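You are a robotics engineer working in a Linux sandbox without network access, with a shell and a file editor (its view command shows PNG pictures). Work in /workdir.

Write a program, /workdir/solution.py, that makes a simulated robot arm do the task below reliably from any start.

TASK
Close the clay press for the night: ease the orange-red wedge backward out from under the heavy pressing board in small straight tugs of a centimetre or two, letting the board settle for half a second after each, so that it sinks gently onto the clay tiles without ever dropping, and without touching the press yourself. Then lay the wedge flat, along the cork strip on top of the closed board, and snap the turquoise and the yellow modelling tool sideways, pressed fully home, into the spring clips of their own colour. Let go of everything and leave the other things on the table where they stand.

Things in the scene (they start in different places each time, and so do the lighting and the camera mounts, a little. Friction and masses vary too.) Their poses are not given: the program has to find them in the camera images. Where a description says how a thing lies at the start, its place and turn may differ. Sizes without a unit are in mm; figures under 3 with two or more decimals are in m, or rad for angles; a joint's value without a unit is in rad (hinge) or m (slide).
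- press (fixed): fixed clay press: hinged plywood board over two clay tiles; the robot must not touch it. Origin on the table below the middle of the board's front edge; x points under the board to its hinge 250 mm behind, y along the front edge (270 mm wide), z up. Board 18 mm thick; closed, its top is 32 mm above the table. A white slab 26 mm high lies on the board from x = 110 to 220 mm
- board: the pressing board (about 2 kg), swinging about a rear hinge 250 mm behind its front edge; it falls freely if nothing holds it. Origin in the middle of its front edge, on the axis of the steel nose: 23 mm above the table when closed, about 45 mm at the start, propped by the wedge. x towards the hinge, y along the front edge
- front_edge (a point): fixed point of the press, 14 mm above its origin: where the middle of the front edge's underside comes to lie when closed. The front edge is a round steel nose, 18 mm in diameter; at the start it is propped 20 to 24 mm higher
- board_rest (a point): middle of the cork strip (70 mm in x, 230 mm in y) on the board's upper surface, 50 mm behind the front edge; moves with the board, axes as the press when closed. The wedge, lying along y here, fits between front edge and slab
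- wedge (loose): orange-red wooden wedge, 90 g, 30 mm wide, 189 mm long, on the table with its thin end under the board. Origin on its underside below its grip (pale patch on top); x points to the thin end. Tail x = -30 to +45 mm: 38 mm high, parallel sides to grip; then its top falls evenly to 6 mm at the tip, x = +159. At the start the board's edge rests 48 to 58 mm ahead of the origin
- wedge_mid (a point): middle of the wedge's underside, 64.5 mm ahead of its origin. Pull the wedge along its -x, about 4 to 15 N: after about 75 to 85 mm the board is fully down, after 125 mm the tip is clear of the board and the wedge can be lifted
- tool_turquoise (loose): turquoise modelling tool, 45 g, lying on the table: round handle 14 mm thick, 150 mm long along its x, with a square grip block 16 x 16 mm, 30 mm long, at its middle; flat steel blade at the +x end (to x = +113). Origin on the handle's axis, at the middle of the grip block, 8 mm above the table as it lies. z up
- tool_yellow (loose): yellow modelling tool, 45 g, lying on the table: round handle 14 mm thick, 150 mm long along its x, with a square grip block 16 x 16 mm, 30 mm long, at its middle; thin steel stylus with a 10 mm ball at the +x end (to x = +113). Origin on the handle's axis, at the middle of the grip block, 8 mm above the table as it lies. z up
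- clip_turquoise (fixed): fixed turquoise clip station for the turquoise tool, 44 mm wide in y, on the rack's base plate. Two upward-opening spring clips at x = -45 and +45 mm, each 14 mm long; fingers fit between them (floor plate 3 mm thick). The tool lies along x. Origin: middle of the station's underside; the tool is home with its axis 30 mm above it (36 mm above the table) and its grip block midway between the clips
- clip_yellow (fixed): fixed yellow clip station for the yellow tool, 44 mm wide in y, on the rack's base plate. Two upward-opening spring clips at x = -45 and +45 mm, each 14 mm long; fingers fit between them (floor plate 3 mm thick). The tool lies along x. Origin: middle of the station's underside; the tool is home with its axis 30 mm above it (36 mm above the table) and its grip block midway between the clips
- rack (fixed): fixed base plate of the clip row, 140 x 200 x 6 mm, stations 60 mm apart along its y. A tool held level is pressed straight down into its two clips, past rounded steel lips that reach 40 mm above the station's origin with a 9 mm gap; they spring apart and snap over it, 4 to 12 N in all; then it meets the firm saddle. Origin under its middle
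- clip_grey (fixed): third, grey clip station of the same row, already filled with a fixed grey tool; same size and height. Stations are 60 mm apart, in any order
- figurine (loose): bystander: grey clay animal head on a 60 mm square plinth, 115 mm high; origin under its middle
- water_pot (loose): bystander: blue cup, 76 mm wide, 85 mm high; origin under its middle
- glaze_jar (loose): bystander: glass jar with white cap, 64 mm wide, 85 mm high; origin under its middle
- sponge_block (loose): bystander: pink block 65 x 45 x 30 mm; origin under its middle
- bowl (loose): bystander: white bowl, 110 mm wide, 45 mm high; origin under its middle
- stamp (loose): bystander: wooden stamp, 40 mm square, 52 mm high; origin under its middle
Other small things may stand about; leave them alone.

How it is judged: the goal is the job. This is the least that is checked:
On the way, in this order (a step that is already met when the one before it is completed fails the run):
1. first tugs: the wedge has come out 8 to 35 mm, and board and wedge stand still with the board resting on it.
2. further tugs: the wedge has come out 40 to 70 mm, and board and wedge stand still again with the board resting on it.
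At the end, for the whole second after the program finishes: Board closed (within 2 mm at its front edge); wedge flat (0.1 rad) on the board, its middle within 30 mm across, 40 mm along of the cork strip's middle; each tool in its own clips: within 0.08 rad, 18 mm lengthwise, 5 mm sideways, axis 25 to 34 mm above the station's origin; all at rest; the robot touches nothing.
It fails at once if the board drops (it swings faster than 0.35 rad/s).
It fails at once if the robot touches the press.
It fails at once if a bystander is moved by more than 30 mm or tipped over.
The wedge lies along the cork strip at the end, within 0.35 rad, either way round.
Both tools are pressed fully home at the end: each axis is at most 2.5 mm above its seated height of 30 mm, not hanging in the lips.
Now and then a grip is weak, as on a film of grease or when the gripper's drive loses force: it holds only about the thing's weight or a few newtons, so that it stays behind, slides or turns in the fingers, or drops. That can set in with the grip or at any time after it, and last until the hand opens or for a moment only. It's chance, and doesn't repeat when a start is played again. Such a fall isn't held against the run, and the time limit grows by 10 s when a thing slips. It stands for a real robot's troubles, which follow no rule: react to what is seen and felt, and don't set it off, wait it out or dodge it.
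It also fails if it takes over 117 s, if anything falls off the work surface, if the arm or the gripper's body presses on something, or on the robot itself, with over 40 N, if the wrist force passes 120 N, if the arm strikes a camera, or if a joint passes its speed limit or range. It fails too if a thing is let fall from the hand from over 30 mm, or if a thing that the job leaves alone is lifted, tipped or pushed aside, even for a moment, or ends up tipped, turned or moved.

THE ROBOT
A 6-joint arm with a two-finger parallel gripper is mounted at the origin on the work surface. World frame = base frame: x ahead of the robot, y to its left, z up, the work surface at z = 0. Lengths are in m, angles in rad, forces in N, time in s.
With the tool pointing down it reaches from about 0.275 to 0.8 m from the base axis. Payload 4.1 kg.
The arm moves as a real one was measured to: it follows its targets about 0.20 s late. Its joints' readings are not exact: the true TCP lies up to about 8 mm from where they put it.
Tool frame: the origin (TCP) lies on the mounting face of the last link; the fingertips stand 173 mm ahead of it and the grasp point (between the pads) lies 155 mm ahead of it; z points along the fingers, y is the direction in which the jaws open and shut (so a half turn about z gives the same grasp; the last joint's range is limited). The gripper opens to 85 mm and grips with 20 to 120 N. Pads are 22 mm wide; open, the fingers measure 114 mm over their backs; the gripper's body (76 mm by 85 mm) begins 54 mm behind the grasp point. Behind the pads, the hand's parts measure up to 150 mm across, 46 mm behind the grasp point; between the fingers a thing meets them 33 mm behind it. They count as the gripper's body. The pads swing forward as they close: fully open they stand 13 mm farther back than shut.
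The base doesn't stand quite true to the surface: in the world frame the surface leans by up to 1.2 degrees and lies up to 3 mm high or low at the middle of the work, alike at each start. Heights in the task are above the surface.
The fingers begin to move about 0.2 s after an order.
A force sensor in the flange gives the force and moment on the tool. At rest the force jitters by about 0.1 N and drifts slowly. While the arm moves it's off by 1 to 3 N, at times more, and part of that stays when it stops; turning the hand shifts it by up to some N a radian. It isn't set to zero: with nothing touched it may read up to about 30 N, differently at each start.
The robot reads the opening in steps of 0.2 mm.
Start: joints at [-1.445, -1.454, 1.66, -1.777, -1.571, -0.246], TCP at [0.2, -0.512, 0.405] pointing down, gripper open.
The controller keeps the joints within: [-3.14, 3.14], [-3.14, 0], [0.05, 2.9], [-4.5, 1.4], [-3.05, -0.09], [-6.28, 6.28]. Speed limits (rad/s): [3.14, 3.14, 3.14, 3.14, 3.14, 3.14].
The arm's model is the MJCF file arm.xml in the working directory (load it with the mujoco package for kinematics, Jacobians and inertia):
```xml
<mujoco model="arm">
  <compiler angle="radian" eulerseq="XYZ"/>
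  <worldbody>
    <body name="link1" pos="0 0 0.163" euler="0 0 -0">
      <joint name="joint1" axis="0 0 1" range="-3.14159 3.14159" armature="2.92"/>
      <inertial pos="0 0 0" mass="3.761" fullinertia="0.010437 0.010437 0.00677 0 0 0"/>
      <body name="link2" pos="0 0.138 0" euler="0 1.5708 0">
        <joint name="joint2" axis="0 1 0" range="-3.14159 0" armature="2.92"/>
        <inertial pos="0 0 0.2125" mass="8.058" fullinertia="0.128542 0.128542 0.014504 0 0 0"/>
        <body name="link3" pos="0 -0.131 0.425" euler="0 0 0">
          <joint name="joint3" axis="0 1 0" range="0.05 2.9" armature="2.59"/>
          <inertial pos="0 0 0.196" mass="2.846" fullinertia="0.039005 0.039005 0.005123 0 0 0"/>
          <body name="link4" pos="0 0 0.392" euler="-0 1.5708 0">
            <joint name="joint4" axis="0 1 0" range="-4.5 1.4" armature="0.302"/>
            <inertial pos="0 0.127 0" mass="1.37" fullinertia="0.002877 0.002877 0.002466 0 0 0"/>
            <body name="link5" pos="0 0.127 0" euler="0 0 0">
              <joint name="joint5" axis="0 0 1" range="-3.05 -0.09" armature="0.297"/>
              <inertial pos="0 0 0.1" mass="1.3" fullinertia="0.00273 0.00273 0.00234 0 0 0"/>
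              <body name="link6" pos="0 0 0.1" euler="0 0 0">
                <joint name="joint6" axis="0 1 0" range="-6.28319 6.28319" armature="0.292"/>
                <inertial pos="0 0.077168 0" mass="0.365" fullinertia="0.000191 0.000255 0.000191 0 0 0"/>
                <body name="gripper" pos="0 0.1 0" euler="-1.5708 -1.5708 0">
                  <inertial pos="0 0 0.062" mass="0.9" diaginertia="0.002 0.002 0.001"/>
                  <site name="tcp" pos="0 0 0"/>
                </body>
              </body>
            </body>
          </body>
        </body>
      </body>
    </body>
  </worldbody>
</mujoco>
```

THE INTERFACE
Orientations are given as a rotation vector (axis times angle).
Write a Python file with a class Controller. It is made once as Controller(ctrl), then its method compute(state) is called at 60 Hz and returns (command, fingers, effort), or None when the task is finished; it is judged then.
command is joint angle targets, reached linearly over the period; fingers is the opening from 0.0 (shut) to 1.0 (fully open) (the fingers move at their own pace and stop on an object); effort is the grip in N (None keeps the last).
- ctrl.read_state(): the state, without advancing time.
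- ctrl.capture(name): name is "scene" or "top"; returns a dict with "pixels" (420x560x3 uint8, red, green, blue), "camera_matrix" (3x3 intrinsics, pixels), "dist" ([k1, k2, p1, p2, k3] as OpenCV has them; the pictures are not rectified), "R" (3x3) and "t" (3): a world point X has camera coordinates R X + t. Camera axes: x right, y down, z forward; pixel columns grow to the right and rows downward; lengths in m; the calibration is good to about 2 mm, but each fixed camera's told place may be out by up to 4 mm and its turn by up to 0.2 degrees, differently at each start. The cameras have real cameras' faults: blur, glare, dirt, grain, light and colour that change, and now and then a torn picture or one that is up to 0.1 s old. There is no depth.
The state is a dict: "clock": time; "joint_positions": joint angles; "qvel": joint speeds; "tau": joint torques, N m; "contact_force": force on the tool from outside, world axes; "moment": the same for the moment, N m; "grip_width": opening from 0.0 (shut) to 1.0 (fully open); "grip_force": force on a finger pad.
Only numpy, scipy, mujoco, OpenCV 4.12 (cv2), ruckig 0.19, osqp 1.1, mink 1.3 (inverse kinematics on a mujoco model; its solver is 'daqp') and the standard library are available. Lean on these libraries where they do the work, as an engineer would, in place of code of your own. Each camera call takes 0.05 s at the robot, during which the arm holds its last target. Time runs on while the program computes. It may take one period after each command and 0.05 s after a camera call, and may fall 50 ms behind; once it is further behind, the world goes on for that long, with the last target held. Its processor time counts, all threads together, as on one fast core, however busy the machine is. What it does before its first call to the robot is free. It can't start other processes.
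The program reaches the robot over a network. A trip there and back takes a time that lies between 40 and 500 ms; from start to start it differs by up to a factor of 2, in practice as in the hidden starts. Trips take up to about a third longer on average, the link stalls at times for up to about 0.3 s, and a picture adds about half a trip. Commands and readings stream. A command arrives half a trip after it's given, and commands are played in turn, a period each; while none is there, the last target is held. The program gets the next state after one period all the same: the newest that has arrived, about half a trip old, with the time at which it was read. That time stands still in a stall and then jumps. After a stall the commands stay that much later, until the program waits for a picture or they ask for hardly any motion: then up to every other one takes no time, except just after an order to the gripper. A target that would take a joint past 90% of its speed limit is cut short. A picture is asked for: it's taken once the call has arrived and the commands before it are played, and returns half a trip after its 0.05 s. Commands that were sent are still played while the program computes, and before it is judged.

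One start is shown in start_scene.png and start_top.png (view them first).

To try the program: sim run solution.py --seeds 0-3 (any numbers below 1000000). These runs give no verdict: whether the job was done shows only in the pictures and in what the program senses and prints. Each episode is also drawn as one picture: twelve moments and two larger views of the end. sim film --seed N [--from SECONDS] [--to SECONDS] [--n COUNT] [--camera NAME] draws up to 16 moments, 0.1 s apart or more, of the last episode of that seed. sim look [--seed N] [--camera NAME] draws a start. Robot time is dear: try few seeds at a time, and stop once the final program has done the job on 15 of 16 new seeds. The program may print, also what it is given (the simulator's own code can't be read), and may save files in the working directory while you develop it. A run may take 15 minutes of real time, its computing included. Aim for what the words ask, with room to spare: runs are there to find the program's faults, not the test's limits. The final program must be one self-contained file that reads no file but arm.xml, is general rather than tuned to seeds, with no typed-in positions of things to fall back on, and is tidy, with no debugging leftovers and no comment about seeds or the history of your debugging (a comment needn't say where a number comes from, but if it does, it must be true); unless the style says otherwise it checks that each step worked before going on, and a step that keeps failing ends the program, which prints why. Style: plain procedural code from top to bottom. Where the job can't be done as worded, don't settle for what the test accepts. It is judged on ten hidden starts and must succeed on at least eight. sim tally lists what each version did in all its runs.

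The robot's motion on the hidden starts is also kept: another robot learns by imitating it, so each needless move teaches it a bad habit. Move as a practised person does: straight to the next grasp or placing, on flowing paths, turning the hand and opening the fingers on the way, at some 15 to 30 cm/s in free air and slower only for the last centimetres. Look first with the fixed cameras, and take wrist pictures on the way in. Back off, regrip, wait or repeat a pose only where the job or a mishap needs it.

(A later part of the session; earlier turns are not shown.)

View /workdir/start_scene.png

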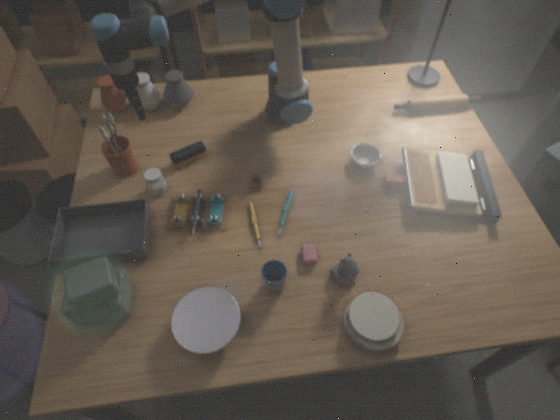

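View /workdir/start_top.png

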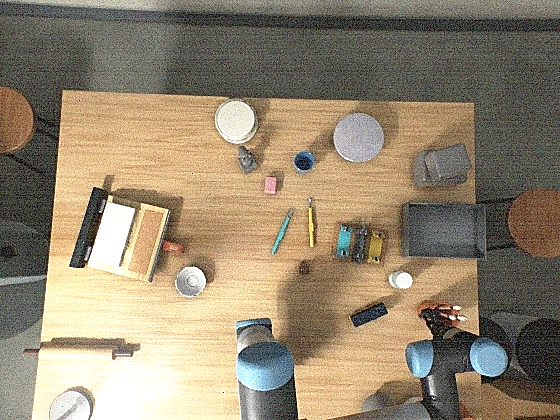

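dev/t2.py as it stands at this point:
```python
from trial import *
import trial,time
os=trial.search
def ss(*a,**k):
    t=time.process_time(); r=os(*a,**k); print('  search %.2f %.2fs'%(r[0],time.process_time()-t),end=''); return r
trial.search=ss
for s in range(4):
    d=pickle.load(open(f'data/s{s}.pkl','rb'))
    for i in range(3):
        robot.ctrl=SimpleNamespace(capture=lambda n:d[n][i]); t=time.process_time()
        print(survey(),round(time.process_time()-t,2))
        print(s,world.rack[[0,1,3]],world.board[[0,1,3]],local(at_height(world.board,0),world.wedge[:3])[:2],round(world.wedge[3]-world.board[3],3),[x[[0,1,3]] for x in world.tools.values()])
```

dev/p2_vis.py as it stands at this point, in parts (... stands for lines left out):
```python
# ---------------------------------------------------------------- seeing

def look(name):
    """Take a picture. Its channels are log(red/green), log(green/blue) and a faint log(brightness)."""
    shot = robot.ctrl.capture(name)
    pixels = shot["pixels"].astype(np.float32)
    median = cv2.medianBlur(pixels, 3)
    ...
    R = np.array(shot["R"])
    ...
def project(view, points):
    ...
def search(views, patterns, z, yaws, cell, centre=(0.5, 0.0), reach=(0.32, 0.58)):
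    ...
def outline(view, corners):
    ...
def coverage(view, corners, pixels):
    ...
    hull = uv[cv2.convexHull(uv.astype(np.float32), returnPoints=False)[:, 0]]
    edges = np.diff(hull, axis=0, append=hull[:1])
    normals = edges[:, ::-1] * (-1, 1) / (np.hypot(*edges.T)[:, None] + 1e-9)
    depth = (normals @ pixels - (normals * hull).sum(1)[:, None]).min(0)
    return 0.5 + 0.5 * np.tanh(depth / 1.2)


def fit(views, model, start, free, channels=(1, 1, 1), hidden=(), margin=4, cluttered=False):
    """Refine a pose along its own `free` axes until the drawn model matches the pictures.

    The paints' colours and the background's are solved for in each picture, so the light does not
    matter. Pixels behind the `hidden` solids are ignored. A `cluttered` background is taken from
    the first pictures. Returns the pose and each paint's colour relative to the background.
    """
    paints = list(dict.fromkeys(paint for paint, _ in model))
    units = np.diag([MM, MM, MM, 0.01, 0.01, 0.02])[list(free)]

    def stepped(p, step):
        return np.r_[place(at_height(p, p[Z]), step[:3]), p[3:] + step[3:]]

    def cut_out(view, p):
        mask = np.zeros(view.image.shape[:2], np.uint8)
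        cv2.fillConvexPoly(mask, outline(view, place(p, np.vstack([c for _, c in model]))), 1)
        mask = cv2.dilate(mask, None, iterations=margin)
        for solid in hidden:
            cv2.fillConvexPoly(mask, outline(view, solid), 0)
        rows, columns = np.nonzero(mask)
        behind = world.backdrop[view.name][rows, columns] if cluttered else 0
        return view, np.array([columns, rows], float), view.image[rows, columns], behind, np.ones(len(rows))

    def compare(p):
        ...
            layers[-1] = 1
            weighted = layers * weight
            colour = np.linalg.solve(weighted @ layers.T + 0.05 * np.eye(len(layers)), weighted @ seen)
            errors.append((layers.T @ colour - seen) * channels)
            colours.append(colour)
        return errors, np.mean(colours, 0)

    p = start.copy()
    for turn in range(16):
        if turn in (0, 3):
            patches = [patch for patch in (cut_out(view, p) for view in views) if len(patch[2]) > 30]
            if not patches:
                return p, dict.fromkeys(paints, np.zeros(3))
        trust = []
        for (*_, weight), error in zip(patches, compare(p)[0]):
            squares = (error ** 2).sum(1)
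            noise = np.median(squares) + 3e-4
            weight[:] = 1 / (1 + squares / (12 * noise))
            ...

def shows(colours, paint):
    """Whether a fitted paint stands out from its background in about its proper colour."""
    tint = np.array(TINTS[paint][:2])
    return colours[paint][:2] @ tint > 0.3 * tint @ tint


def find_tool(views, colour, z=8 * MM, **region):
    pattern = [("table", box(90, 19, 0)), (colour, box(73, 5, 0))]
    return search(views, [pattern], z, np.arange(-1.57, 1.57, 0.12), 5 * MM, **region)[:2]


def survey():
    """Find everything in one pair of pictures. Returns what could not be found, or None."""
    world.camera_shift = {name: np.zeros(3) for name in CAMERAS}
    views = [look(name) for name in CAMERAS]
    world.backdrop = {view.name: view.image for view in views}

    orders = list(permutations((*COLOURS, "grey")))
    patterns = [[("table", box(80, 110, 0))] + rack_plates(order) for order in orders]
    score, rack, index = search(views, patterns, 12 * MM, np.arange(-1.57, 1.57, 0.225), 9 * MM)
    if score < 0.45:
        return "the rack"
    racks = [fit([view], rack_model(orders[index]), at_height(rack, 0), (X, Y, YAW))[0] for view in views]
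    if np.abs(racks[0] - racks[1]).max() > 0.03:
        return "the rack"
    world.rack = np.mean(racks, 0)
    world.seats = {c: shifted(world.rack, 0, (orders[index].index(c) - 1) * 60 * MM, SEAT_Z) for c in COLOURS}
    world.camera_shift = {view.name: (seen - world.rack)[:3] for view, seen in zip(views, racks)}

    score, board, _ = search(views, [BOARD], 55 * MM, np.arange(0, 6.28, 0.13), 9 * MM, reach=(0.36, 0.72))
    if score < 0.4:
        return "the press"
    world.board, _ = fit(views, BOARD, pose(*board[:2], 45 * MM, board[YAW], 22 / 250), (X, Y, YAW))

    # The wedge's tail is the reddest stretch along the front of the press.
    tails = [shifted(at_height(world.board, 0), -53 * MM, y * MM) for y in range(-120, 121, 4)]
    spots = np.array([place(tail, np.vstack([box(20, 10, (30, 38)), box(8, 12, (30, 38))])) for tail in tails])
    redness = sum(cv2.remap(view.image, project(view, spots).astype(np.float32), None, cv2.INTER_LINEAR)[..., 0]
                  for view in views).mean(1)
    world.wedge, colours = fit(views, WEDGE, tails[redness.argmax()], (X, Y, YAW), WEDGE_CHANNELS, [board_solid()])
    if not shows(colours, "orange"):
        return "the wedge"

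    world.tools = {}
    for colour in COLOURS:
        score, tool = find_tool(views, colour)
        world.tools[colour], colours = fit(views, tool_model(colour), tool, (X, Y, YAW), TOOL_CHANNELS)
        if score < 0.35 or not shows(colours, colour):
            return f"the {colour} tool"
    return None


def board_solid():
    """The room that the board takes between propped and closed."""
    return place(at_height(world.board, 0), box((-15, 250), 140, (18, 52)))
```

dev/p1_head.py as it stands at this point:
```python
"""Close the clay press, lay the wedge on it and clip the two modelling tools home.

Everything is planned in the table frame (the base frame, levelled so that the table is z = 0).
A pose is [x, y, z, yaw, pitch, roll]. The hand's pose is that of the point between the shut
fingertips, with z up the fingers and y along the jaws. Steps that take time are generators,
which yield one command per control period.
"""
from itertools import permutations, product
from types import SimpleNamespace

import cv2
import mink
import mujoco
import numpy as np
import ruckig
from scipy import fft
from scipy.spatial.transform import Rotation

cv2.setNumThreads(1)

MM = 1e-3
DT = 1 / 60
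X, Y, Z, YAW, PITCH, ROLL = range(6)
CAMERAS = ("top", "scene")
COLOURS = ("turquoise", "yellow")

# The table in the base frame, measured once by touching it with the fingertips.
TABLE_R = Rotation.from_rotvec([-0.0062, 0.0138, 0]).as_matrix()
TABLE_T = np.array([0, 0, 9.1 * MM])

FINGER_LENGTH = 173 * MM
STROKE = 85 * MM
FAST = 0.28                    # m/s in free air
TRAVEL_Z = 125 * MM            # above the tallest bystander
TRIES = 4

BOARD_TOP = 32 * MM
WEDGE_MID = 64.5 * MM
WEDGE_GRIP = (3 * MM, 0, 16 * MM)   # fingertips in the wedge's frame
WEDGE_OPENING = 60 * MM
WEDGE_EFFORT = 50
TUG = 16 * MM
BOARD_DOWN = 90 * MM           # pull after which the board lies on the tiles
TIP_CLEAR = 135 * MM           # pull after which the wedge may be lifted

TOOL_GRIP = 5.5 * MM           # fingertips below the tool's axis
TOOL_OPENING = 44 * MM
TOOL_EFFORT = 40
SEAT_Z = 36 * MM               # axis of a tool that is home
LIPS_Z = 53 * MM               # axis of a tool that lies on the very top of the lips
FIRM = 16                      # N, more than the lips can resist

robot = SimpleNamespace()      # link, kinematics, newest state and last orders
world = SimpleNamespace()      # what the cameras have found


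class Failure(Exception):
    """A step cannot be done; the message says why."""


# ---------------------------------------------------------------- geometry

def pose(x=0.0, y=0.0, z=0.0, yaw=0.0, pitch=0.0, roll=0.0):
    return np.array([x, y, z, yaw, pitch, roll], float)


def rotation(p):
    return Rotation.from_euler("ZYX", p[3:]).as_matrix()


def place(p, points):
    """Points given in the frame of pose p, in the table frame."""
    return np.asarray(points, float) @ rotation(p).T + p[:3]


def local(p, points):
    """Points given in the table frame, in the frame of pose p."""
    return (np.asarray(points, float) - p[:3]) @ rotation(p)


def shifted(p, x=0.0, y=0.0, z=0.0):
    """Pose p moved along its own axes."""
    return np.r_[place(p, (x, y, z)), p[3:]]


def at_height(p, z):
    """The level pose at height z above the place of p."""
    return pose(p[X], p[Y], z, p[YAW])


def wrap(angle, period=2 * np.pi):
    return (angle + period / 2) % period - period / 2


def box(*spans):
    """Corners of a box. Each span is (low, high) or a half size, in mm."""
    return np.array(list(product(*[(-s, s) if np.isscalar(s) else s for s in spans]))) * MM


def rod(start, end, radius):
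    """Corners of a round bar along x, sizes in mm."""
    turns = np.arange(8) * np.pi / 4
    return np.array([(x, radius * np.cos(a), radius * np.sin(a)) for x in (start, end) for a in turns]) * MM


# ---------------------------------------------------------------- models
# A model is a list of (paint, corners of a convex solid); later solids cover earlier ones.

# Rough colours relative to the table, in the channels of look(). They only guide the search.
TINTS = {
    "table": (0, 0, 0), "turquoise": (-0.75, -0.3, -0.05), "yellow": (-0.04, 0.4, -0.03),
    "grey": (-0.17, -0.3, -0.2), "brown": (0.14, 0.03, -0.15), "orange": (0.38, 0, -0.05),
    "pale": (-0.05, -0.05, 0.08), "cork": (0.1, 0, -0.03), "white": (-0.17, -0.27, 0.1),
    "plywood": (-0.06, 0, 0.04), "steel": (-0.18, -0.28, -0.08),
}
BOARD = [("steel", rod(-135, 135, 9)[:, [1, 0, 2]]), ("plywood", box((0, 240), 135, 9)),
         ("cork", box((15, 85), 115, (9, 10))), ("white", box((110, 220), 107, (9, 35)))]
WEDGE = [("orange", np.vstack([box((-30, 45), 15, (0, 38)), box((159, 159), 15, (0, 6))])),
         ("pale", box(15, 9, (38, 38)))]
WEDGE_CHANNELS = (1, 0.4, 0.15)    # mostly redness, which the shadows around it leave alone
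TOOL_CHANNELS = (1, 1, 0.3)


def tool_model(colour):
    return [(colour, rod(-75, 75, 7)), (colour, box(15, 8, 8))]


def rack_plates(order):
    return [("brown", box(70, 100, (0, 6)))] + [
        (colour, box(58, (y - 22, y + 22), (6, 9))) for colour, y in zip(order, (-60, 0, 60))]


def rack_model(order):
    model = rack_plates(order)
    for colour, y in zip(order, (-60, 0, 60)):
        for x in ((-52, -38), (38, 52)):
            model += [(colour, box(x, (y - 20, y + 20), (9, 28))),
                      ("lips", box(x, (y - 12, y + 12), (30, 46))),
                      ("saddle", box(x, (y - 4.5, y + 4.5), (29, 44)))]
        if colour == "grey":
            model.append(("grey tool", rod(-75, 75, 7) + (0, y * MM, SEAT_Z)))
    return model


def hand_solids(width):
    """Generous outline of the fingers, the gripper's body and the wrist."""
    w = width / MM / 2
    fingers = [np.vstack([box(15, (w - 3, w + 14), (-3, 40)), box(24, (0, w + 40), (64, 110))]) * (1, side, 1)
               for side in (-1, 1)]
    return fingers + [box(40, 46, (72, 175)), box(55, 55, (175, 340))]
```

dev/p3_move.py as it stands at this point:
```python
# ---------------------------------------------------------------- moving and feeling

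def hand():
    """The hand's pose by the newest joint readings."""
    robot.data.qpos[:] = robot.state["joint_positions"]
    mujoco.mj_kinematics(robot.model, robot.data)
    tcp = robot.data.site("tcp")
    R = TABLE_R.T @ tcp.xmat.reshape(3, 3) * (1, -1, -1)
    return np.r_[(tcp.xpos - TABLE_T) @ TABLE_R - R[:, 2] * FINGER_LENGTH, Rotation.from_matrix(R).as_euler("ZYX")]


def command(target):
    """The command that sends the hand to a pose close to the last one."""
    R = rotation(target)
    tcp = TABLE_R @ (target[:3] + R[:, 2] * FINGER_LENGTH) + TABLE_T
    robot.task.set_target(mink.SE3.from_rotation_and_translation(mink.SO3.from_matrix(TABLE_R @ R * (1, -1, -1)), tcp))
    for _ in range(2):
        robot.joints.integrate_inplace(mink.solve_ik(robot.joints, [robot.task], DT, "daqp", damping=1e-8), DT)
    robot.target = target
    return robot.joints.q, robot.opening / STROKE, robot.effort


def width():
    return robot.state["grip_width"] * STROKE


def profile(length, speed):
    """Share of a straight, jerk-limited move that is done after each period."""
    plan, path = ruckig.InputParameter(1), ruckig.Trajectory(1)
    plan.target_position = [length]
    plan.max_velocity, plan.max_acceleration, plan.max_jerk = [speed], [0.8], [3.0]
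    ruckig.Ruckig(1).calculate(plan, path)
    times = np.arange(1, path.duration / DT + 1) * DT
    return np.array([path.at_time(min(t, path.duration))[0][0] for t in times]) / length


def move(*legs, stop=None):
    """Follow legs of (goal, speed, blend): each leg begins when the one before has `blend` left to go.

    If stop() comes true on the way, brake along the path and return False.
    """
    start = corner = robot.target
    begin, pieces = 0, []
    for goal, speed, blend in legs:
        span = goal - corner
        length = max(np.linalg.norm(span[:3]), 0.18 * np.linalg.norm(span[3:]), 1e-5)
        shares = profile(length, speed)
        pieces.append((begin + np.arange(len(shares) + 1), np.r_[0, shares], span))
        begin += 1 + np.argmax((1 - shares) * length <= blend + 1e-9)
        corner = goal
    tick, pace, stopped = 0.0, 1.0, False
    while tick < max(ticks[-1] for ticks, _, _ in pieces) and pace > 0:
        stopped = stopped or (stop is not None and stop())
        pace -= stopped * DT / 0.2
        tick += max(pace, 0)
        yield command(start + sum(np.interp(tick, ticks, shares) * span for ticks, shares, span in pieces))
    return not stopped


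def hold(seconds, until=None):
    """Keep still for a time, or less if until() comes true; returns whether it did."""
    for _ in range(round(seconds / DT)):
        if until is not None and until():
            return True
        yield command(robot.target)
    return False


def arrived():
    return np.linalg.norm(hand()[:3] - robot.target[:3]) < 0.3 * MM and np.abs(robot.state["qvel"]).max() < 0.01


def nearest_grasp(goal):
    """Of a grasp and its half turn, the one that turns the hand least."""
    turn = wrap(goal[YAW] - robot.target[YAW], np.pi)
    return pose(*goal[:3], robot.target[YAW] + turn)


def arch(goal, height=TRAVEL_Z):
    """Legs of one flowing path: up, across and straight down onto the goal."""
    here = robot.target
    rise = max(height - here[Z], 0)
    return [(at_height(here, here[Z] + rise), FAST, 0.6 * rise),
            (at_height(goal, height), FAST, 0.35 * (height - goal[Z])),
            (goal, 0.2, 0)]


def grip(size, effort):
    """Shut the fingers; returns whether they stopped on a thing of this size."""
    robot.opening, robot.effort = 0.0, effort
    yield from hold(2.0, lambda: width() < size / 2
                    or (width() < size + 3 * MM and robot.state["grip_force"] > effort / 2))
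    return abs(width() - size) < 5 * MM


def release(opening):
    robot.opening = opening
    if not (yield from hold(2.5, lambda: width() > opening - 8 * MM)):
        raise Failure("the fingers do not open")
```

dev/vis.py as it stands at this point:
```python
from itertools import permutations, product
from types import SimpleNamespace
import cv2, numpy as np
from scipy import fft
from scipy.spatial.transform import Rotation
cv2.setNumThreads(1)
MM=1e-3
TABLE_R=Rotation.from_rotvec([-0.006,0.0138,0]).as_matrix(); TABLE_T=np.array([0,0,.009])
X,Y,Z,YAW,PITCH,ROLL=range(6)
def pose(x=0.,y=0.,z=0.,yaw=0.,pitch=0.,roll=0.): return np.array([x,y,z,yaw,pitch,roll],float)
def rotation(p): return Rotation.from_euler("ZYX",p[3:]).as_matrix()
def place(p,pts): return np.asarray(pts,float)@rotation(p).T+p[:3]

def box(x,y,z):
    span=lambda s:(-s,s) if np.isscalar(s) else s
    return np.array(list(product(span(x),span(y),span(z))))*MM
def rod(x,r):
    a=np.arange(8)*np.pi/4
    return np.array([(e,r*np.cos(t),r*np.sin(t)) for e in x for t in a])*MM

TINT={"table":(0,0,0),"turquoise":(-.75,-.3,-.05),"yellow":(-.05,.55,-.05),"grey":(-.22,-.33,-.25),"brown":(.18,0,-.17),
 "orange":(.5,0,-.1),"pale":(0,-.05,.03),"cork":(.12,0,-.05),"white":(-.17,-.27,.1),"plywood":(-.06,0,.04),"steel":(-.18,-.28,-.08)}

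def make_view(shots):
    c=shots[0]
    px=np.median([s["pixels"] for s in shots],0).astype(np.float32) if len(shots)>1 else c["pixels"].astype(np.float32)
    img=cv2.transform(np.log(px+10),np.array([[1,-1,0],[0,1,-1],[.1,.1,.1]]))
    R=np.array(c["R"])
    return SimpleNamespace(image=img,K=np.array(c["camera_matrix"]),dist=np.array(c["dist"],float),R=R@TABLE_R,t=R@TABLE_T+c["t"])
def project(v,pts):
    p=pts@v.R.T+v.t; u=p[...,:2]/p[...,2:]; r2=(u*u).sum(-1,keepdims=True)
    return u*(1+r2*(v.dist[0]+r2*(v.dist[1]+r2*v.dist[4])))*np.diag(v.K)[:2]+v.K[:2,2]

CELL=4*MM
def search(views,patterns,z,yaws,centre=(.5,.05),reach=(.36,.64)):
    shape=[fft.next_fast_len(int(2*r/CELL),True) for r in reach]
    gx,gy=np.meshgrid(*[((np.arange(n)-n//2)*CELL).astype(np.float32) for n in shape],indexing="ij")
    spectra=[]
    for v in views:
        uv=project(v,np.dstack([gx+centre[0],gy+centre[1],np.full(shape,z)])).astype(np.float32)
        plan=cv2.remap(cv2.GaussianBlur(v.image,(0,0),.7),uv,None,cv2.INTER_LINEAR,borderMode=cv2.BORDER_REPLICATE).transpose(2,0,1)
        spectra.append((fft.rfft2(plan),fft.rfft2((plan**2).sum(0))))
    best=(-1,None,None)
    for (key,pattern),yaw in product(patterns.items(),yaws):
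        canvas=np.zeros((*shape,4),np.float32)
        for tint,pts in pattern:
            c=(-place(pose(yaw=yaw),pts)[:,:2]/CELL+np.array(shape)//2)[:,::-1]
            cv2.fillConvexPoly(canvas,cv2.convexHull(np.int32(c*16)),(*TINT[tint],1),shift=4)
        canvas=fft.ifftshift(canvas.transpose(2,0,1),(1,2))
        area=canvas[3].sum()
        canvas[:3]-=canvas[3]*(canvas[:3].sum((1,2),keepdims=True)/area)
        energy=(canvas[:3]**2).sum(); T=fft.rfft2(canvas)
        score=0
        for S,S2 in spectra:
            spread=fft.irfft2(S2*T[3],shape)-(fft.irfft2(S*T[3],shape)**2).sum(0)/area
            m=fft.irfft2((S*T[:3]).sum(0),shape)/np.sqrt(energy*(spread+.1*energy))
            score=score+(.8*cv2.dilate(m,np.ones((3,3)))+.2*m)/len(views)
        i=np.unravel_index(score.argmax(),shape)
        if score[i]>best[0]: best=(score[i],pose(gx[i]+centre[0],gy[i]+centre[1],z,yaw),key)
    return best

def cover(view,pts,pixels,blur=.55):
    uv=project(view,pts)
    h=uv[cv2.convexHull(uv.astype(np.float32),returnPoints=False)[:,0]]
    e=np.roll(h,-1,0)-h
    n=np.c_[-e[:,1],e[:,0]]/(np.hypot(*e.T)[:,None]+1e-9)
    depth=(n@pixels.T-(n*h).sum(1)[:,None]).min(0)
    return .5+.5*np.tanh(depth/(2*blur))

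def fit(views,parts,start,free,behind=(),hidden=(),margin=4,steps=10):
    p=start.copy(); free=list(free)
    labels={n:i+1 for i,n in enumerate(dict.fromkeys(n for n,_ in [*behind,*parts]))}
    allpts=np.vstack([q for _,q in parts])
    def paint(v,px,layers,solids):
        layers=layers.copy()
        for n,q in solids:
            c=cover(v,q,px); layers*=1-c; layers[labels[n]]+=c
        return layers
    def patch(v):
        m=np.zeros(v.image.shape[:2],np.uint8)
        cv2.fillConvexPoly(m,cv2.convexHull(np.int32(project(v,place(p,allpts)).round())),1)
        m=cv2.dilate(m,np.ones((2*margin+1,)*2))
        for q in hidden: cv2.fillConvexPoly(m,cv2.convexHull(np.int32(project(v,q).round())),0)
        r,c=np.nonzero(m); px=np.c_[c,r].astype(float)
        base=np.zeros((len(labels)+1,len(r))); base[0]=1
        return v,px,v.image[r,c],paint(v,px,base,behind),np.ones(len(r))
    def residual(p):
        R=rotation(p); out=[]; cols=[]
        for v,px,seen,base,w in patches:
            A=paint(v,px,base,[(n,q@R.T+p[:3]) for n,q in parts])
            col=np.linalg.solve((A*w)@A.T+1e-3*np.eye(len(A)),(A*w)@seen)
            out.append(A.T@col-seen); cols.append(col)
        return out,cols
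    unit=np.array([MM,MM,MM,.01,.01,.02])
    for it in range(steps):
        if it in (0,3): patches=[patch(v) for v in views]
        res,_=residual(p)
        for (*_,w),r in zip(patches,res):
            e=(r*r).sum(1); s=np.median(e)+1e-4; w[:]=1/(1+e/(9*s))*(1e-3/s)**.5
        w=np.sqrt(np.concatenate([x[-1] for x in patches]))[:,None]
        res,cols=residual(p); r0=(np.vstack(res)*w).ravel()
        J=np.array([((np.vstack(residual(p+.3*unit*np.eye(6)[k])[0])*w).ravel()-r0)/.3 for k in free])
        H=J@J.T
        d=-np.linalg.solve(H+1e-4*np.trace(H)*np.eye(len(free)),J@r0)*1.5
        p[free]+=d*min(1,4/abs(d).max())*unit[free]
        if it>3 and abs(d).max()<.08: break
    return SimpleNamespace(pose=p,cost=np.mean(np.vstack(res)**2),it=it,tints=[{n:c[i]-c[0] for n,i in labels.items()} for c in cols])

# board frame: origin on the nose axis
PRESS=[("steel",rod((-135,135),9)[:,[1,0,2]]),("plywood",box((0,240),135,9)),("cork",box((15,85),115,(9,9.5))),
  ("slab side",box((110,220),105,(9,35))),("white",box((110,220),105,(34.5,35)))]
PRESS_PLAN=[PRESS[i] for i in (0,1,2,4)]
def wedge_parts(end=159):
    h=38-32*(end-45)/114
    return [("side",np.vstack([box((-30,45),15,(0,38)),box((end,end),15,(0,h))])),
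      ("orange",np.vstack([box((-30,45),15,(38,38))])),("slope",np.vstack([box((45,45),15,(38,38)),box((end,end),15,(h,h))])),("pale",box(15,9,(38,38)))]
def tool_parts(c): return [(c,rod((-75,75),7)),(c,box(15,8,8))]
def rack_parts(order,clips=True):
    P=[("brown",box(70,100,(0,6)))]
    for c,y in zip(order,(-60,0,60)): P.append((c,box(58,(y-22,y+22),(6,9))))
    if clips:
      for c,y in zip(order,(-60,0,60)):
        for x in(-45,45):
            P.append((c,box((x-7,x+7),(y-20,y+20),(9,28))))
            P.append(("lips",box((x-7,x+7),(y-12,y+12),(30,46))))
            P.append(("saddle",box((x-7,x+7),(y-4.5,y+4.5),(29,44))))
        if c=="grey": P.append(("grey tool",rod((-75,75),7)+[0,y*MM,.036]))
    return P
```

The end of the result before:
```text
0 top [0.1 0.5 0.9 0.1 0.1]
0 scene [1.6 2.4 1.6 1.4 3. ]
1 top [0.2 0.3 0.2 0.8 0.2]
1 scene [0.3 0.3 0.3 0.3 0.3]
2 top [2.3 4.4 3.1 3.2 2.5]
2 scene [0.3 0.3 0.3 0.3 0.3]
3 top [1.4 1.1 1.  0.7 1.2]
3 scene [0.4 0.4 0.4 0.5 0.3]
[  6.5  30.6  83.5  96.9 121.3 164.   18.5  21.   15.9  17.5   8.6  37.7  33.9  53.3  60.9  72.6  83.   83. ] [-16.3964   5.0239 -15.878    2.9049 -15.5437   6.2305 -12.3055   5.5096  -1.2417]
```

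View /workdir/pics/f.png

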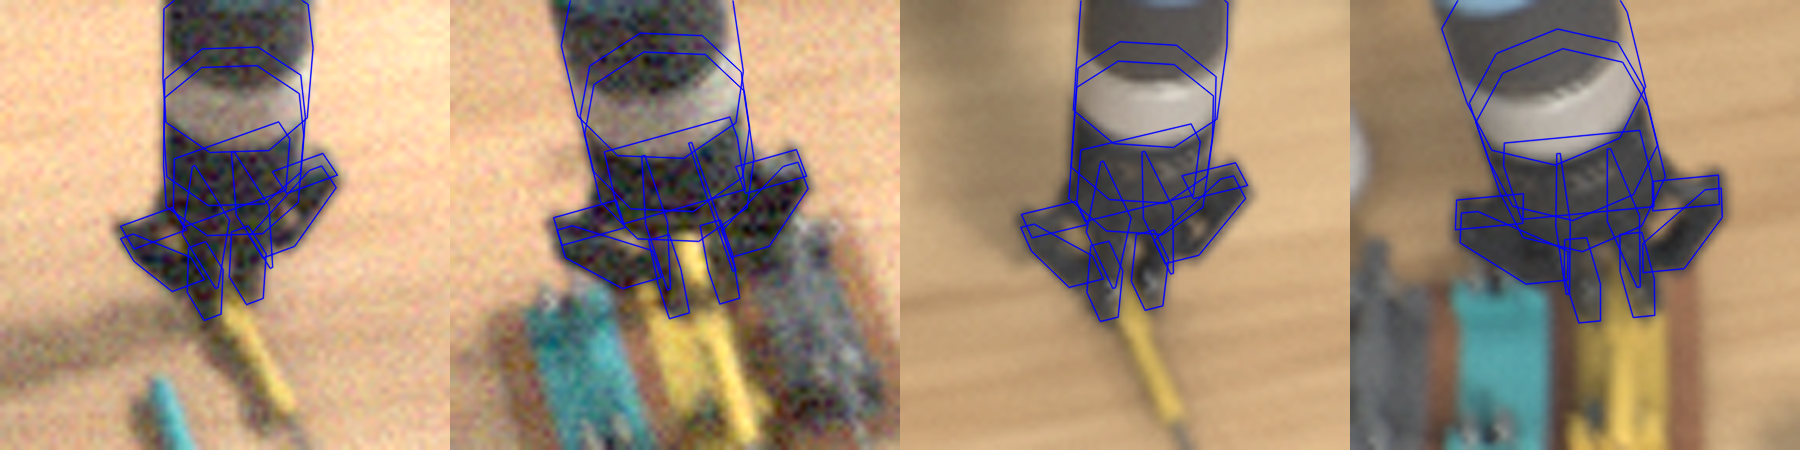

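```bash
cd /workdir; cat > dev/p4_job.py <<'E'
# ---------------------------------------------------------------- the wedge

def ease_wedge_out():
    """Draw the wedge out tug by tug, watching that it comes along. Ends with the wedge in hand."""
    out = 0.0
    for attempt in range(TRIES):
        robot.opening = WEDGE_OPENING
        grasp = nearest_grasp(shifted(world.wedge, *WEDGE_GRIP))
        back = shifted(world.wedge, -1) - world.wedge
        yield from move(*([(grasp + out * back, 0.08, 0)] if attempt else arch(grasp)))
        following = yield from grip(WEDGE_WIDTH, WEDGE_EFFORT)
        while following and out < TIP_CLEAR:
            out += TUG
            yield from move((grasp + out * back + pose(z=0.7 * MM), 0.05, 0))   # barely off the table
            yield from hold(0.5)
            seen, colours = fit([look("scene")], WEDGE, [world.wedge + (out - lag) * back for lag in (0, TUG)],
                                (X, Y), WEDGE_CHANNELS, [board_solid()] + hand_solids())
            seen_out = -local(world.wedge, seen[:3])[X]
            if not shows(colours, "orange"):
                raise Failure("lost sight of the wedge under the board")
            if seen_out < out - 8 * MM or not holding(WEDGE_WIDTH):
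                out, following = seen_out, False
        if following:
            world.wedge = world.wedge + out * back
            return
        print("The wedge did not come along; taking a new grip.")
        yield from release(WEDGE_OPENING)
    raise Failure("the wedge keeps slipping out of the fingers")


def cork():
    """Middle of the cork strip on the closed board, with x along it and away from the robot."""
    strip = shifted(at_height(world.board, BOARD_TOP), 50 * MM)
    outward = np.arctan2(strip[Y], strip[X])
    strip[YAW] = outward + wrap(strip[YAW] + np.pi / 2 - outward, np.pi)
    return strip


def on_cork(wedge):
    middle = local(cork(), place(wedge, (WEDGE_MID, 0, 0)))
    return (np.all(np.abs(middle) < (25 * MM, 18 * MM, 10 * MM)) and abs(wedge[PITCH]) < 0.08
            and abs(wrap(wedge[YAW] - cork()[YAW], np.pi)) < 0.2)


def carry_wedge():
    """Take the gripped wedge to the cork strip and let go. Returns whether it is seen lying there."""
    def dropped():
        return not holding(WEDGE_WIDTH)

    source = robot.target
    fingers = local(world.wedge, source[:3])
    rest = shifted(cork(), -WEDGE_MID)
    goal = pose(*place(rest, fingers + (0, 0, 1.2 * MM)), source[YAW] + wrap(rest[YAW] - world.wedge[YAW]))
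    lifted = at_height(source, max(goal[Z], source[Z]) + 25 * MM)
    if not (yield from move((lifted, 0.2, 0), stop=dropped)):
        return False
    yield from hold(0.3)

    # A drooping tip would catch under the board's nose, so see that the wedge has come up level.
    droops = [shifted(pose(*lifted[:3], world.wedge[YAW], pitch), *-fingers) for pitch in (0, 0.12, 0.25, 0.38)]
    seen, colours = fit([look("scene")], WEDGE, droops, (X, Z, PITCH), WEDGE_CHANNELS, hand_solids(), cluttered=True)
    level = shows(colours, "orange") and place(seen, (2 * WEDGE_MID + 30 * MM, 0, 0))[Z] > BOARD_TOP + 10 * MM
    if level and abs(local(droops[0], seen[:3])[X]) < 15 * MM:
        load = gauge()
        yield from move((at_height(goal, lifted[Z]), FAST, 20 * MM), (goal + pose(z=8 * MM), 0.1, 2 * MM),
                        (goal, 0.025, 0), stop=lambda: dropped() or load() > 12)
        if not dropped() and np.linalg.norm((robot.target - goal)[:3]) < 20 * MM:
            yield from hold(0.1)
            yield from release(WEDGE_WIDTH + 20 * MM)
            seen, colours = fit([look("scene")], WEDGE, [rest], (X, Y, YAW), WEDGE_CHANNELS, hand_solids())
            return shows(colours, "orange") and on_cork(seen)
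    if not dropped():
        yield from move((lifted, FAST, 5 * MM), (source, 0.06, 0), stop=dropped)
    return False


def find_wedge_again():
    """Pose of the wedge wherever it has come to lie: on the table, on the board or leaning on it."""
    views = [look(name) for name in CAMERAS]
    pattern = [("table", box((-45, 174), 30, 0))] + WEDGE
    score, rough, _ = search([changes(view) for view in views], [pattern], 35 * MM, np.arange(0, 6.28, 0.13),
                             6 * MM, centre=world.board[:2], reach=(0.35, 0.4))
    middle = shifted(rough, WEDGE_MID)
    guesses = [shifted(pose(*middle[:2], z * MM, rough[YAW] + turn, pitch), -WEDGE_MID) for turn in (0, np.pi)
               for z, pitch in ((0, 0), (32, 0), (22, -0.25), (22, 0.25), (40, -0.45), (40, 0.45))]
    wedge, colours = fit(views, WEDGE, guesses, (X, Y, Z, YAW, PITCH), WEDGE_CHANNELS, cluttered=True)
    if score < 0.25 or not shows(colours, "orange"):
        raise Failure("cannot find the wedge again")
    if colours["pale"][0] > 0.65 * colours["orange"][0]:
        raise Failure("the wedge has fallen on its side")
    if abs(wedge[Z]) < 7 * MM and abs(wedge[PITCH]) < 0.07:
        return at_height(wedge, 0)
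    return wedge


def lay_wedge():
    """Lay the wedge, which is in hand, along the cork strip."""
    for _ in range(TRIES):
        if holding(WEDGE_WIDTH) and (yield from carry_wedge()):
            return
        print("The wedge slipped on its way to the cork strip; looking for it.")
        yield from stand_back(WEDGE_WIDTH + 20 * MM)
        world.wedge = find_wedge_again()
        if on_cork(world.wedge):
            return
        grasps = [shifted(world.wedge, x * MM, 0, WEDGE_GRIP[Z]) for x in (30, 15, 0, -15, 50)]
        yield from move(*arch(clear_grasp(grasps, "wedge")))
        yield from grip(WEDGE_WIDTH, WEDGE_EFFORT)
    raise Failure("cannot get the wedge onto the cork strip")


# ---------------------------------------------------------------- the tools

def in_wedge_lane(colour):
    """Whether the wedge's tail would run into this tool on its way out."""
    axis = place(world.tools[colour], np.linspace((-75 * MM, 0, 0), (110 * MM, 0, 0), 60))
    x, y, _ = local(world.wedge, axis).T
    return np.any((x > -TIP_CLEAR - 50 * MM) & (np.abs(y) < 28 * MM))


def inspect_grip(colour):
    """Look at the hand beside the clips.

    Returns how far it truly is to the left of its readings, and how far the tool's front end seems
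    to have crept forward in the fingers by sliding or turning (infinite if it is not seen).
    """
    view = look("scene")
    told = pose(*robot.target[:3], world.rack[YAW])
    seen, _ = fit([view], HAND, [told], (X, Y), (1, 1, 0.6), cluttered=True,
                  hidden=[place(told, rod(215, 400, 70)[:, ::-1])])
    aside = local(told, seen[:3])[Y]
    proper = shifted(seen, -TOOL_GRIP[X], 0, -TOOL_GRIP[Z])
    guesses = [shifted(proper, x * MM) for x in range(-60, 50, 6)]
    tool, colours = fit([view], tool_model(colour), guesses, (X, Y), TOOL_CHANNELS, hand_solids(), cluttered=True)
    return aside, local(proper, tool[:3])[X] if shows(colours, colour) else np.inf


def press_home(home, approach):
    """After the approach, press down to the hand's pose `home`. Returns "home", "jammed" or "soft"."""
    load = gauge()
    above = home + pose(z=LIPS_Z - SEAT_Z)
    if not (yield from move(*approach, (above, 0.2, 1.5 * MM), (home, 0.016, 0), stop=lambda: load() > JAMMED)):
        return "home" if hand()[Z] < home[Z] + 1.5 * MM else "jammed"
    yield from move((home - pose(z=3 * MM), 0.002, 0), stop=lambda: load() > FIRM)
    firm = yield from hold(0.8, lambda: load() > FIRM and hand()[Z] < home[Z] + 1.5 * MM)
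    return "home" if firm else "soft"


def push_with_fingertips(seat):
    """Let go of a tool that still lies in the lips and push it home with the fingers shut."""
    yield from release(TOOL_OPENING)
    yield from move((at_height(robot.target, LIPS_Z + 18 * MM), 0.2, 0))
    robot.opening = 0.0
    yield from hold(1.5, lambda: width() < 3 * MM)
    return (yield from press_home(at_height(robot.target, seat[Z] + TOOL_WIDTH / 2), []))


def clip_tool(colour):
    """Take the gripped tool to its clips and press it in. Returns whether it was felt to be home."""
    def dropped():
        return not holding(TOOL_WIDTH)

    seat = world.seats[colour]
    left = shifted(seat, 0, 1) - seat
    home = pose(*place(seat, TOOL_GRIP), robot.target[YAW] + wrap(seat[YAW] - world.tools[colour][YAW]))
    # Stop a little short, where the tool is not seen against the station of its own colour.
    short = at_height(home, TRAVEL_Z) + left * np.copysign(50 * MM, local(seat, robot.target[:3])[Y])
    crept = 0
    for _ in range(2):
        if not (yield from move(*arch(short), stop=dropped)) or (yield from hold(0.35, dropped)):
            return False
        aside, crept = inspect_grip(colour)
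        if abs(crept) > 11 * MM:
            break
        goal = home - left * aside
        result = yield from press_home(goal, [(at_height(goal, TRAVEL_Z), FAST, 45 * MM)])
        if dropped():
            return False
        if result == "soft":
            print(f"The {colour} tool slid in the fingers; pushing it home with the fingertips.")
            return (yield from push_with_fingertips(seat)) == "home"
        if result == "home":
            yield from release(TOOL_OPENING)
            return True
        print(f"The {colour} tool caught on its clips.")

    # Lay it back where it lay, coming down away from its low end so that the table levels it.
    spot = shifted(world.tool_spots[colour], *TOOL_GRIP) + pose(z=3 * MM)
    above = shifted(spot, np.copysign(60 * MM, crept) if np.isfinite(crept) else 0, 0, 100 * MM)
    above[YAW] = spot[YAW] = home[YAW] + wrap(spot[YAW] - seat[YAW])
    load = gauge()
    yield from move(*arch(above)[:2], (spot, 0.07, 0), stop=lambda: dropped() or load() > 15)
    return False


def find_tool_again(colour):
    """Pose of a tool wherever it has come to lie, which may be on top of something."""
    views = [look(name) for name in CAMERAS]
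    score, rough = max((find_tool([changes(view) for view in views], colour, z * MM) for z in (8, 28, 48)),
                       key=lambda found: found[0])
    guesses = [rough + pose(yaw=turn, pitch=pitch) for turn in (0, np.pi) for pitch in (-0.3, 0, 0.3)]
    tool, colours = fit(views, tool_model(colour), guesses, (X, Y, Z, YAW, PITCH), TOOL_CHANNELS, cluttered=True)
    if score < 0.25 or not shows(colours, colour):
        raise Failure(f"cannot find the {colour} tool again")
    return at_height(tool, TOOL_WIDTH / 2) if tool[Z] < 13 * MM else tool


def stow_tool(colour):
    """Pick a tool up and snap it into the clips of its colour."""
    for _ in range(TRIES):
        robot.opening = TOOL_OPENING
        grasp = shifted(world.tools[colour], *TOOL_GRIP)
        grasps = [shifted(grasp, x * MM) for x in (0, -10, 10, -25, 25, -45, 45, -65, 60)]
        yield from move(*arch(clear_grasp(grasps, f"{colour} tool")))
        if (yield from grip(TOOL_WIDTH, TOOL_EFFORT)) and (yield from clip_tool(colour)):
            world.stowed.append(colour)
            return
        print(f"The {colour} tool slipped; looking for it.")
        yield from stand_back(TOOL_OPENING)
        world.tools[colour] = find_tool_again(colour)
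    raise Failure(f"cannot get the {colour} tool into its clips")


# ---------------------------------------------------------------- the job

def job():
    try:
        for _ in range(TRIES):
            missing = survey()
            if not missing:
                break
        else:
            raise Failure(f"cannot find {missing}")

        world.stowed = []
        for colour in filter(in_wedge_lane, COLOURS):
            print(f"The {colour} tool lies in the wedge's way; putting it away first.")
            yield from stow_tool(colour)
        yield from ease_wedge_out()
        yield from lay_wedge()
        for colour in sorted(COLOURS, key=lambda c: np.linalg.norm((world.tools[c] - robot.target)[:2])):
            if colour not in world.stowed:
                yield from stow_tool(colour)
        yield from move((at_height(robot.target, TRAVEL_Z), FAST, 0))
        yield from hold(1.0, arrived)
        print("Done.")
    except Failure as reason:
        print(f"Giving up: {reason}.")
E
cat dev/p1_head.py dev/p2_vis.py dev/p3_move.py dev/p4_job.py dev/p5_tail.py > solution.py
python - <<'E'
s=open('solution.py').read()
def R(a,b):
    global s
    assert s.count(a)==1,(a,s.count(a)); s=s.replace(a,b)
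R("""9.1 * MM])
""","""9.1 * MM])
# Where the cameras see the fingers, on average, relative to where the joint readings put them.
ARM_OFFSET = np.array([-6.5, 3.0, 0]) * MM
""")
R("TABLE_R - R[:, 2] * FINGER_LENGTH, Rotation","TABLE_R - R[:, 2] * FINGER_LENGTH + ARM_OFFSET,\n                 Rotation")
R("(target[:3] + R[:, 2]","(target[:3] - ARM_OFFSET + R[:, 2]")
R("WEDGE_GRIP = (3 * MM, 0, 16 * MM)   #","WEDGE_WIDTH = 30 * MM\nWEDGE_GRIP = (3 * MM, 0, 18 * MM)   #")
R("WEDGE_EFFORT = 50","WEDGE_EFFORT = 45")
R("""TUG = 16 * MM
BOARD_DOWN = 90 * MM           # pull after which the board lies on the tiles
TIP_CLEAR = 135 * MM ""","""TUG = 19 * MM
TIP_CLEAR = 130 * MM """)
R("TOOL_GRIP = 5.5 * MM           # fingertips below the tool's axis","TOOL_WIDTH = 16 * MM\nTOOL_GRIP = (4 * MM, 0, -5.5 * MM)  # fingertips in the tool's frame, towards its heavier end")
R("FIRM = 16                      # N, more than the lips can resist","FIRM = 15                      # N, more than the lips can resist\nJAMMED = 22                    # N, too much before the saddle is reached")
R("""    return [(colour, rod(-75, 75, 7)), (colour, box(15, 8, 8))]""","""    return [("steel", box((75, 113), 5, 1)), (colour, rod(-75, 75, 7)), (colour, box(15, 8, 8))]""")
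R("WEDGE_CHANNELS = ","""FINGER = [box(11, (8, 18), (0, 42)), np.vstack([box(18, (12, 21), (45, 45)), box(18, (8, 16), (100, 100))]),
          np.vstack([box(8, (18, 38), (43, 43)), box(8, (53, 61), (82, 82))]), box(8, (30, 61), (90, 93))]
HAND = [("black", part * (1, side, 1)) for part in FINGER for side in (-1, 1)] + [   # shut on a tool
    ("black", box(10, 31, (92, 130))), ("black", rod(106, 150, 38)[:, ::-1]),
    ("steel", rod(130, 173, 38)[:, ::-1]), ("wrist", rod(173, 230, 39)[:, ::-1])]
WEDGE_CHANNELS = """)
a=s.index("def hand_solids"); b=s.index("# ---------------------------------------------------------------- seeing")
s=s[:a]+'''def hand_solids():
    """Generous outline of the fingers, the gripper's body and the wrist, where they now stand."""
    w = width() / MM / 2
    finger = [box(16, (w - 2, w + 14), (-4, 42)), np.vstack([box(20, (0, w + 34), (40, 40)), box(24, (0, w + 58), (78, 105))])]
    solids = [part * (1, side, 1) for part in finger for side in (-1, 1)] + [box(42, 46, (90, 340))]
    return [place(robot.target, solid) for solid in solids]


'''+s[b:]
R("def fit(views, model, start, free, channels=(1, 1, 1), hidden=(), margin=4, cluttered=False):","def fit(views, model, guesses, free, channels=(1, 1, 1), hidden=(), cluttered=False):")
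R("Refine a pose along its own","Refine the best guess of a pose along its own")
R("def cut_out(view, p):","def cut_out(view, poses):")
R("""        cv2.fillConvexPoly(mask, outline(view, place(p, np.vstack([c for _, c in model]))), 1)
""","""        for p in poses:
            cv2.fillConvexPoly(mask, outline(view, place(p, np.vstack([c for _, c in model]))), 1)
""")
R("iterations=margin","iterations=4")
R("""    p = start.copy()
    for turn in range(16):
        if turn in (0, 3):
            patches = [patch for patch in (cut_out(view, p) for view in views) if len(patch[2]) > 30]
""","""    patches = [cut_out(view, guesses) for view in views]
    p = min(guesses, key=lambda guess: (np.vstack(compare(guess)[0]) ** 2).sum())
    for turn in range(16):
        if turn in (0, 3):
            patches = [patch for patch in (cut_out(view, [p]) for view in views) if len(patch[2]) > 30]
""")
R("at_height(rack, 0), (X","[at_height(rack, 0)], (X")
R("pose(*board[:2], 45 * MM, board[YAW], 22 / 250), (X","[pose(*board[:2], 45 * MM, board[YAW], 22 / 250)], (X")
R("tails[redness.argmax()], (X, Y, YAW)","[tails[redness.argmax()]], (X, Y)")
R("""tool_model(colour), tool, (X, Y, YAW), TOOL_CHANNELS)""","""tool_model(colour), [tool, tool + pose(yaw=np.pi)],
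                                           (X, Y, YAW), TOOL_CHANNELS)""")
R("find_tool(views, colour)\n","find_tool(views, colour, TOOL_WIDTH / 2)\n")
R("z=8 * MM, **region):","z):"); R("5 * MM, **region)","5 * MM)")
R("    world.backdrop = {view.name: view.image for view in views}\n","")
R("""            return f"the {colour} tool"
""","""            return f"the {colour} tool"
    world.tool_spots = dict(world.tools)

    # Keep the pictures, with the loose things painted out, as a backdrop for later ones.
    loose = [place(tool, box((-82, 120), 13, 8)) for tool in world.tools.values()]
    loose.append(place(world.wedge, box((-38, 50), 23, (0, 38))))
    world.backdrop = {}
    for view in views:
        mask = np.zeros(view.image.shape[:2], np.uint8)
        for solid in loose:
            cv2.fillConvexPoly(mask, outline(view, solid), 1)
        kept = np.dstack([1 - cv2.dilate(mask, None)] * 3).astype(np.float32)
        around = cv2.blur(view.image * kept, (27, 27)) / (cv2.blur(kept, (27, 27)) + 1e-6)
        world.backdrop[view.name] = np.where(kept, view.image, around)
""")
R("def project(",'''def changes(view):
    """The view with the backdrop taken away."""
    return SimpleNamespace(**{**vars(view), "image": view.image - world.backdrop[view.name]})


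def project(''')
R("def profile(",'''def holding(size):
    return abs(width() - size) < 6 * MM


def gauge():
    """A function that tells how much harder the hand is being pushed up than it is now."""
    zero = robot.state["contact_force"][Z]
    return lambda: robot.state["contact_force"][Z] - zero


def profile(''')
R("return abs(width() - size) < 5 * MM","return holding(size)")
R("""    turn = wrap(goal[YAW] - robot.target[YAW], np.pi)
    return pose(*goal[:3], robot.target[YAW] + turn)
""",'''    yaw = robot.target[YAW] + wrap(goal[YAW] - robot.target[YAW], np.pi)
    return pose(*goal[:3], yaw, goal[PITCH] * np.cos(yaw - goal[YAW]))


def clear_grasp(grasps, thing):
    """The first of the grasps at which the open hand keeps clear of the press, the clips and the table."""
    press = at_height(world.board, 0)
    obstacles = [(press, box((-15, 300), 150, (0, 38))), (press, box((104, 300), 115, (0, 64))),
                 (press, box((235, 310), 155, (0, 100))), (world.rack, box(72, 102, (0, 10)))]
    obstacles += [(world.rack, box(x, 85, (0, 49))) for x in ((-55, -35), (35, 55))]
    w = robot.opening / MM / 2
    levels = [(11, (8, w, w + 9), 0), (18, (w, w + 30), 40), (18, (w + 55,), 64), (38, (0, 43), 72)]
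    skin = np.array([(x, side * y, z) for reach, ys, z in levels
                     for x in (-reach, 0, reach) for y in ys for side in (-1, 1)]) * MM
    for grasp in grasps:
        grasp = grasp + pose(z=max(0, 2.5 * MM - place(grasp, skin)[:, Z].min()))
        inside = [(local(frame, place(grasp, skin)), corners) for frame, corners in obstacles]
        if not any(((points > c.min(0)) & (points < c.max(0))).all(1).any() for points, c in inside):
            return nearest_grasp(grasp)
    raise Failure(f"the {thing} lies where the fingers cannot get at it")
''')
R("""        raise Failure("the fingers do not open")
""",'''        raise Failure("the fingers do not open")


def stand_back(opening):
    """Let go and draw the hand in towards the base, so that both cameras see the table."""
    yield from release(opening)
    yield from move(*arch(pose(0.3, *robot.target[1:4]) + pose(z=0.15 - robot.target[Z]), 0.15))
    yield from hold(0.2)
''')
open('solution.py','w').write(s)
E
cat >> dev/p6_dbg.py <<'E'

import inspect as _i
def _trace(name,fmt=lambda r:r):
    f=globals()[name]
    if _i.isgeneratorfunction(f):
        def g(*a,**k):
            n=len(LOG); r=yield from f(*a,**k)
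            if name=='press_home':
                L=np.array(LOG[n:]); d=L[:,9:15]-L[3,9:15]; Rr=rotation(world.rack); hi=L[:,7]>a[0][2]+.002
                mark(name,r,'lips %.1f'%d[hi,2].max(),'side %.1f..%.1f'%(((d[hi,3:]@Rr)[:,0]/.168).min(),((d[hi,3:]@Rr)[:,0]/.168).max()),'end F',(d[-1,:3]@Rr).round(1),'M',(d[-1,3:]@Rr).round(2),'dz %.1f'%((hand()[2]-a[0][2])*1e3))
            else: mark(name,fmt(r))
            return r
    else:
        def g(*a,**k):
            r=f(*a,**k); mark(name,fmt(r)); return r
    globals()[name]=g
def _on():
    global fit
    for n in('press_home','carry_wedge','find_wedge_again','find_tool_again'): _trace(n)
    _trace('inspect_grip',lambda r:(np.array(r)*1e3).round(1))
    f0=fit; tugs=[]
    _trace('ease_wedge_out',lambda r:np.round(tugs).astype(int).T.tolist())
    def fit(views,model,guesses,*a,**k):
        r=f0(views,model,guesses,*a,**k); who=sys._getframe(1).f_code.co_name; d=local(guesses[0],r[0][:3])*1e3
        if who=='ease_wedge_out': tugs.append(d[:2])
        elif who=='carry_wedge' or model is HAND: mark('  fit',who,d.round(1),(r[0]-guesses[0])[3:5].round(3),guesses[0][:2].round(2))
        return r
    #FAULTS
_init=Controller.__init__
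def _init2(s,c): _on(); _init(s,c)
Controller.__init__=_init2
E
cat > dev/mk.sh <<'E'
cd /workdir; cat solution.py dev/p6_dbg.py $1 > dev/trial.py
E
sh dev/mk.sh; OMP_NUM_THREADS=1 python dev/t2.py | sed -n '1,2p;7,8p;13,14p;19,20p'; sim run dev/trial.py --seeds 1-2
```

```text
  search 0.75 0.25s  search 0.62 0.13s  search 0.66 0.16s  search 0.54 0.22sNone 1.92
0 [ 0.5578 -0.2316  0.1744] [0.4856 0.3021 1.2597] [-0.0466  0.0088] 0.0 [array([ 0.5489, -0.0277,  0.1163]), array([0.4328, 0.0082, 0.2683])]
  search 0.78 0.29s  search 0.61 0.21s  search 0.78 0.15s  search 0.64 0.13sNone 2.16
1 [ 0.544  -0.3731 -0.0848] [0.6163 0.2428 1.5283] [-0.0546  0.032 ] 0.0 [array([ 0.4454, -0.1648,  0.2514]), array([0.4303, 0.0826, 0.1043])]
  search 0.78 0.27s  search 0.67 0.19s  search 0.70 0.25s  search 0.59 0.23sNone 2.12
2 [ 0.4709 -0.3751 -0.0344] [0.5696 0.1627 1.2737] [-0.0499 -0.0342] 0.0 [array([ 0.4855,  0.0083, -0.2123]), array([ 0.588 , -0.1519,  0.2826])]
  search 0.78 0.24s  search 0.69 0.28s  search 0.70 0.37s  search 0.57 0.28sNone 2.62
3 [ 0.4981 -0.3796 -0.0351] [0.5707 0.2896 1.4248] [-0.0527 -0.0082] 0.0 [array([ 0.5727, -0.1872,  0.3216]), array([0.4268, 0.0955, 0.2722])]
seed 1: ran (43.29 s, 0.79 s of it while the program computed)
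  peaks (forces smoothed over 0.04 s; joint_speed as a share of its limit): {'wrist_N': 27.27, 'joint_speed': 0.61}
  printed:
    16.13 ease_wedge_out [[2, 3, 3, 4, 3, 3, 1], [0, 1, 1, 1, 1, 1, 1]]
    17.52   fit carry_wedge [ 1.7 -0.  -0.1] [ 0.    -0.003] [0.58 0.06]
    20.63   fit carry_wedge [ 0.2 -2.5  0. ] [0.012 0.   ] [0.55 0.3 ]
    20.63 carry_wedge True
    26.94   fit inspect_grip [0.5 2.8 0. ] [0. 0.] [ 0.56 -0.26]
    26.94 inspect_grip [ 2.8 -2.4]
    30.48 press_home home lips 6.6 side -10.4..0.5 end F [-9.9  1.4 19.7] M [ 0.45  2.82 -0.01] dz 0.1
    36.19   fit inspect_grip [1.4 2.8 0. ] [0. 0.] [ 0.55 -0.32]
    36.19 inspect_grip [ 2.8 -5.4]
    39.77 press_home home lips 7.0 side -11.2..0.4 end F [-9.5  2.  20.7] M [ 0.68  2.88 -0.03] dz 0.2
    Done.
    log data/r_468234.pkl
seed 2: ran (48.15 s, 0.49 s of it while the program computed)
  peaks (forces smoothed over 0.04 s; joint_speed as a share of its limit): {'wrist_N': 48.11, 'joint_speed': 0.62}
  printed:
    The turquoise tool lies in the wedge's way; putting it away first.
    8.24   fit inspect_grip [3.8 0.9 0. ] [0. 0.] [ 0.48 -0.33]
    8.24 inspect_grip [ 0.9 -7.7]
    12.05 press_home soft lips 46.6 side -11.8..17.7 end F [-11.8  10.   46.5] M [ 2.96  4.08 -0.1 ] dz 2.5
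    The turquoise tool slid in the fingers; pushing it home with the fingertips.
    15.97 press_home home lips 7.2 side -0.2..2.5 end F [-7.3  5.9 22.8] M [ 1.53  1.86 -0.05] dz 1.4
    29.91 ease_wedge_out [[0, 0, 0, 1, 1, 1, 1], [-4, -3, -3, -3, -3, -3, -3]]
    31.35   fit carry_wedge [ 2.5 -0.  -5.2] [ 0.    -0.004] [ 0.55 -0.02]
    34.47   fit carry_wedge [ 3.8 -3.4  0. ] [0.007 0.   ] [0.52 0.23]
    34.47 carry_wedge True
    41.17   fit inspect_grip [4.9 1.3 0. ] [0. 0.] [ 0.47 -0.39]
    41.17 inspect_grip [ 1.3 -3.1]
    44.62 press_home home lips 7.0 side -11.5..0.4 end F [-8.   3.6 19.7] M [1.1  2.32 0.01] dz 0.2
    Done.
    log data/r_787388.pkl
seed 1 drawn, picture: /workdir/pics/film_10_1.png
seed 2 drawn, picture: /workdir/pics/film_10_2.png
2 run
```

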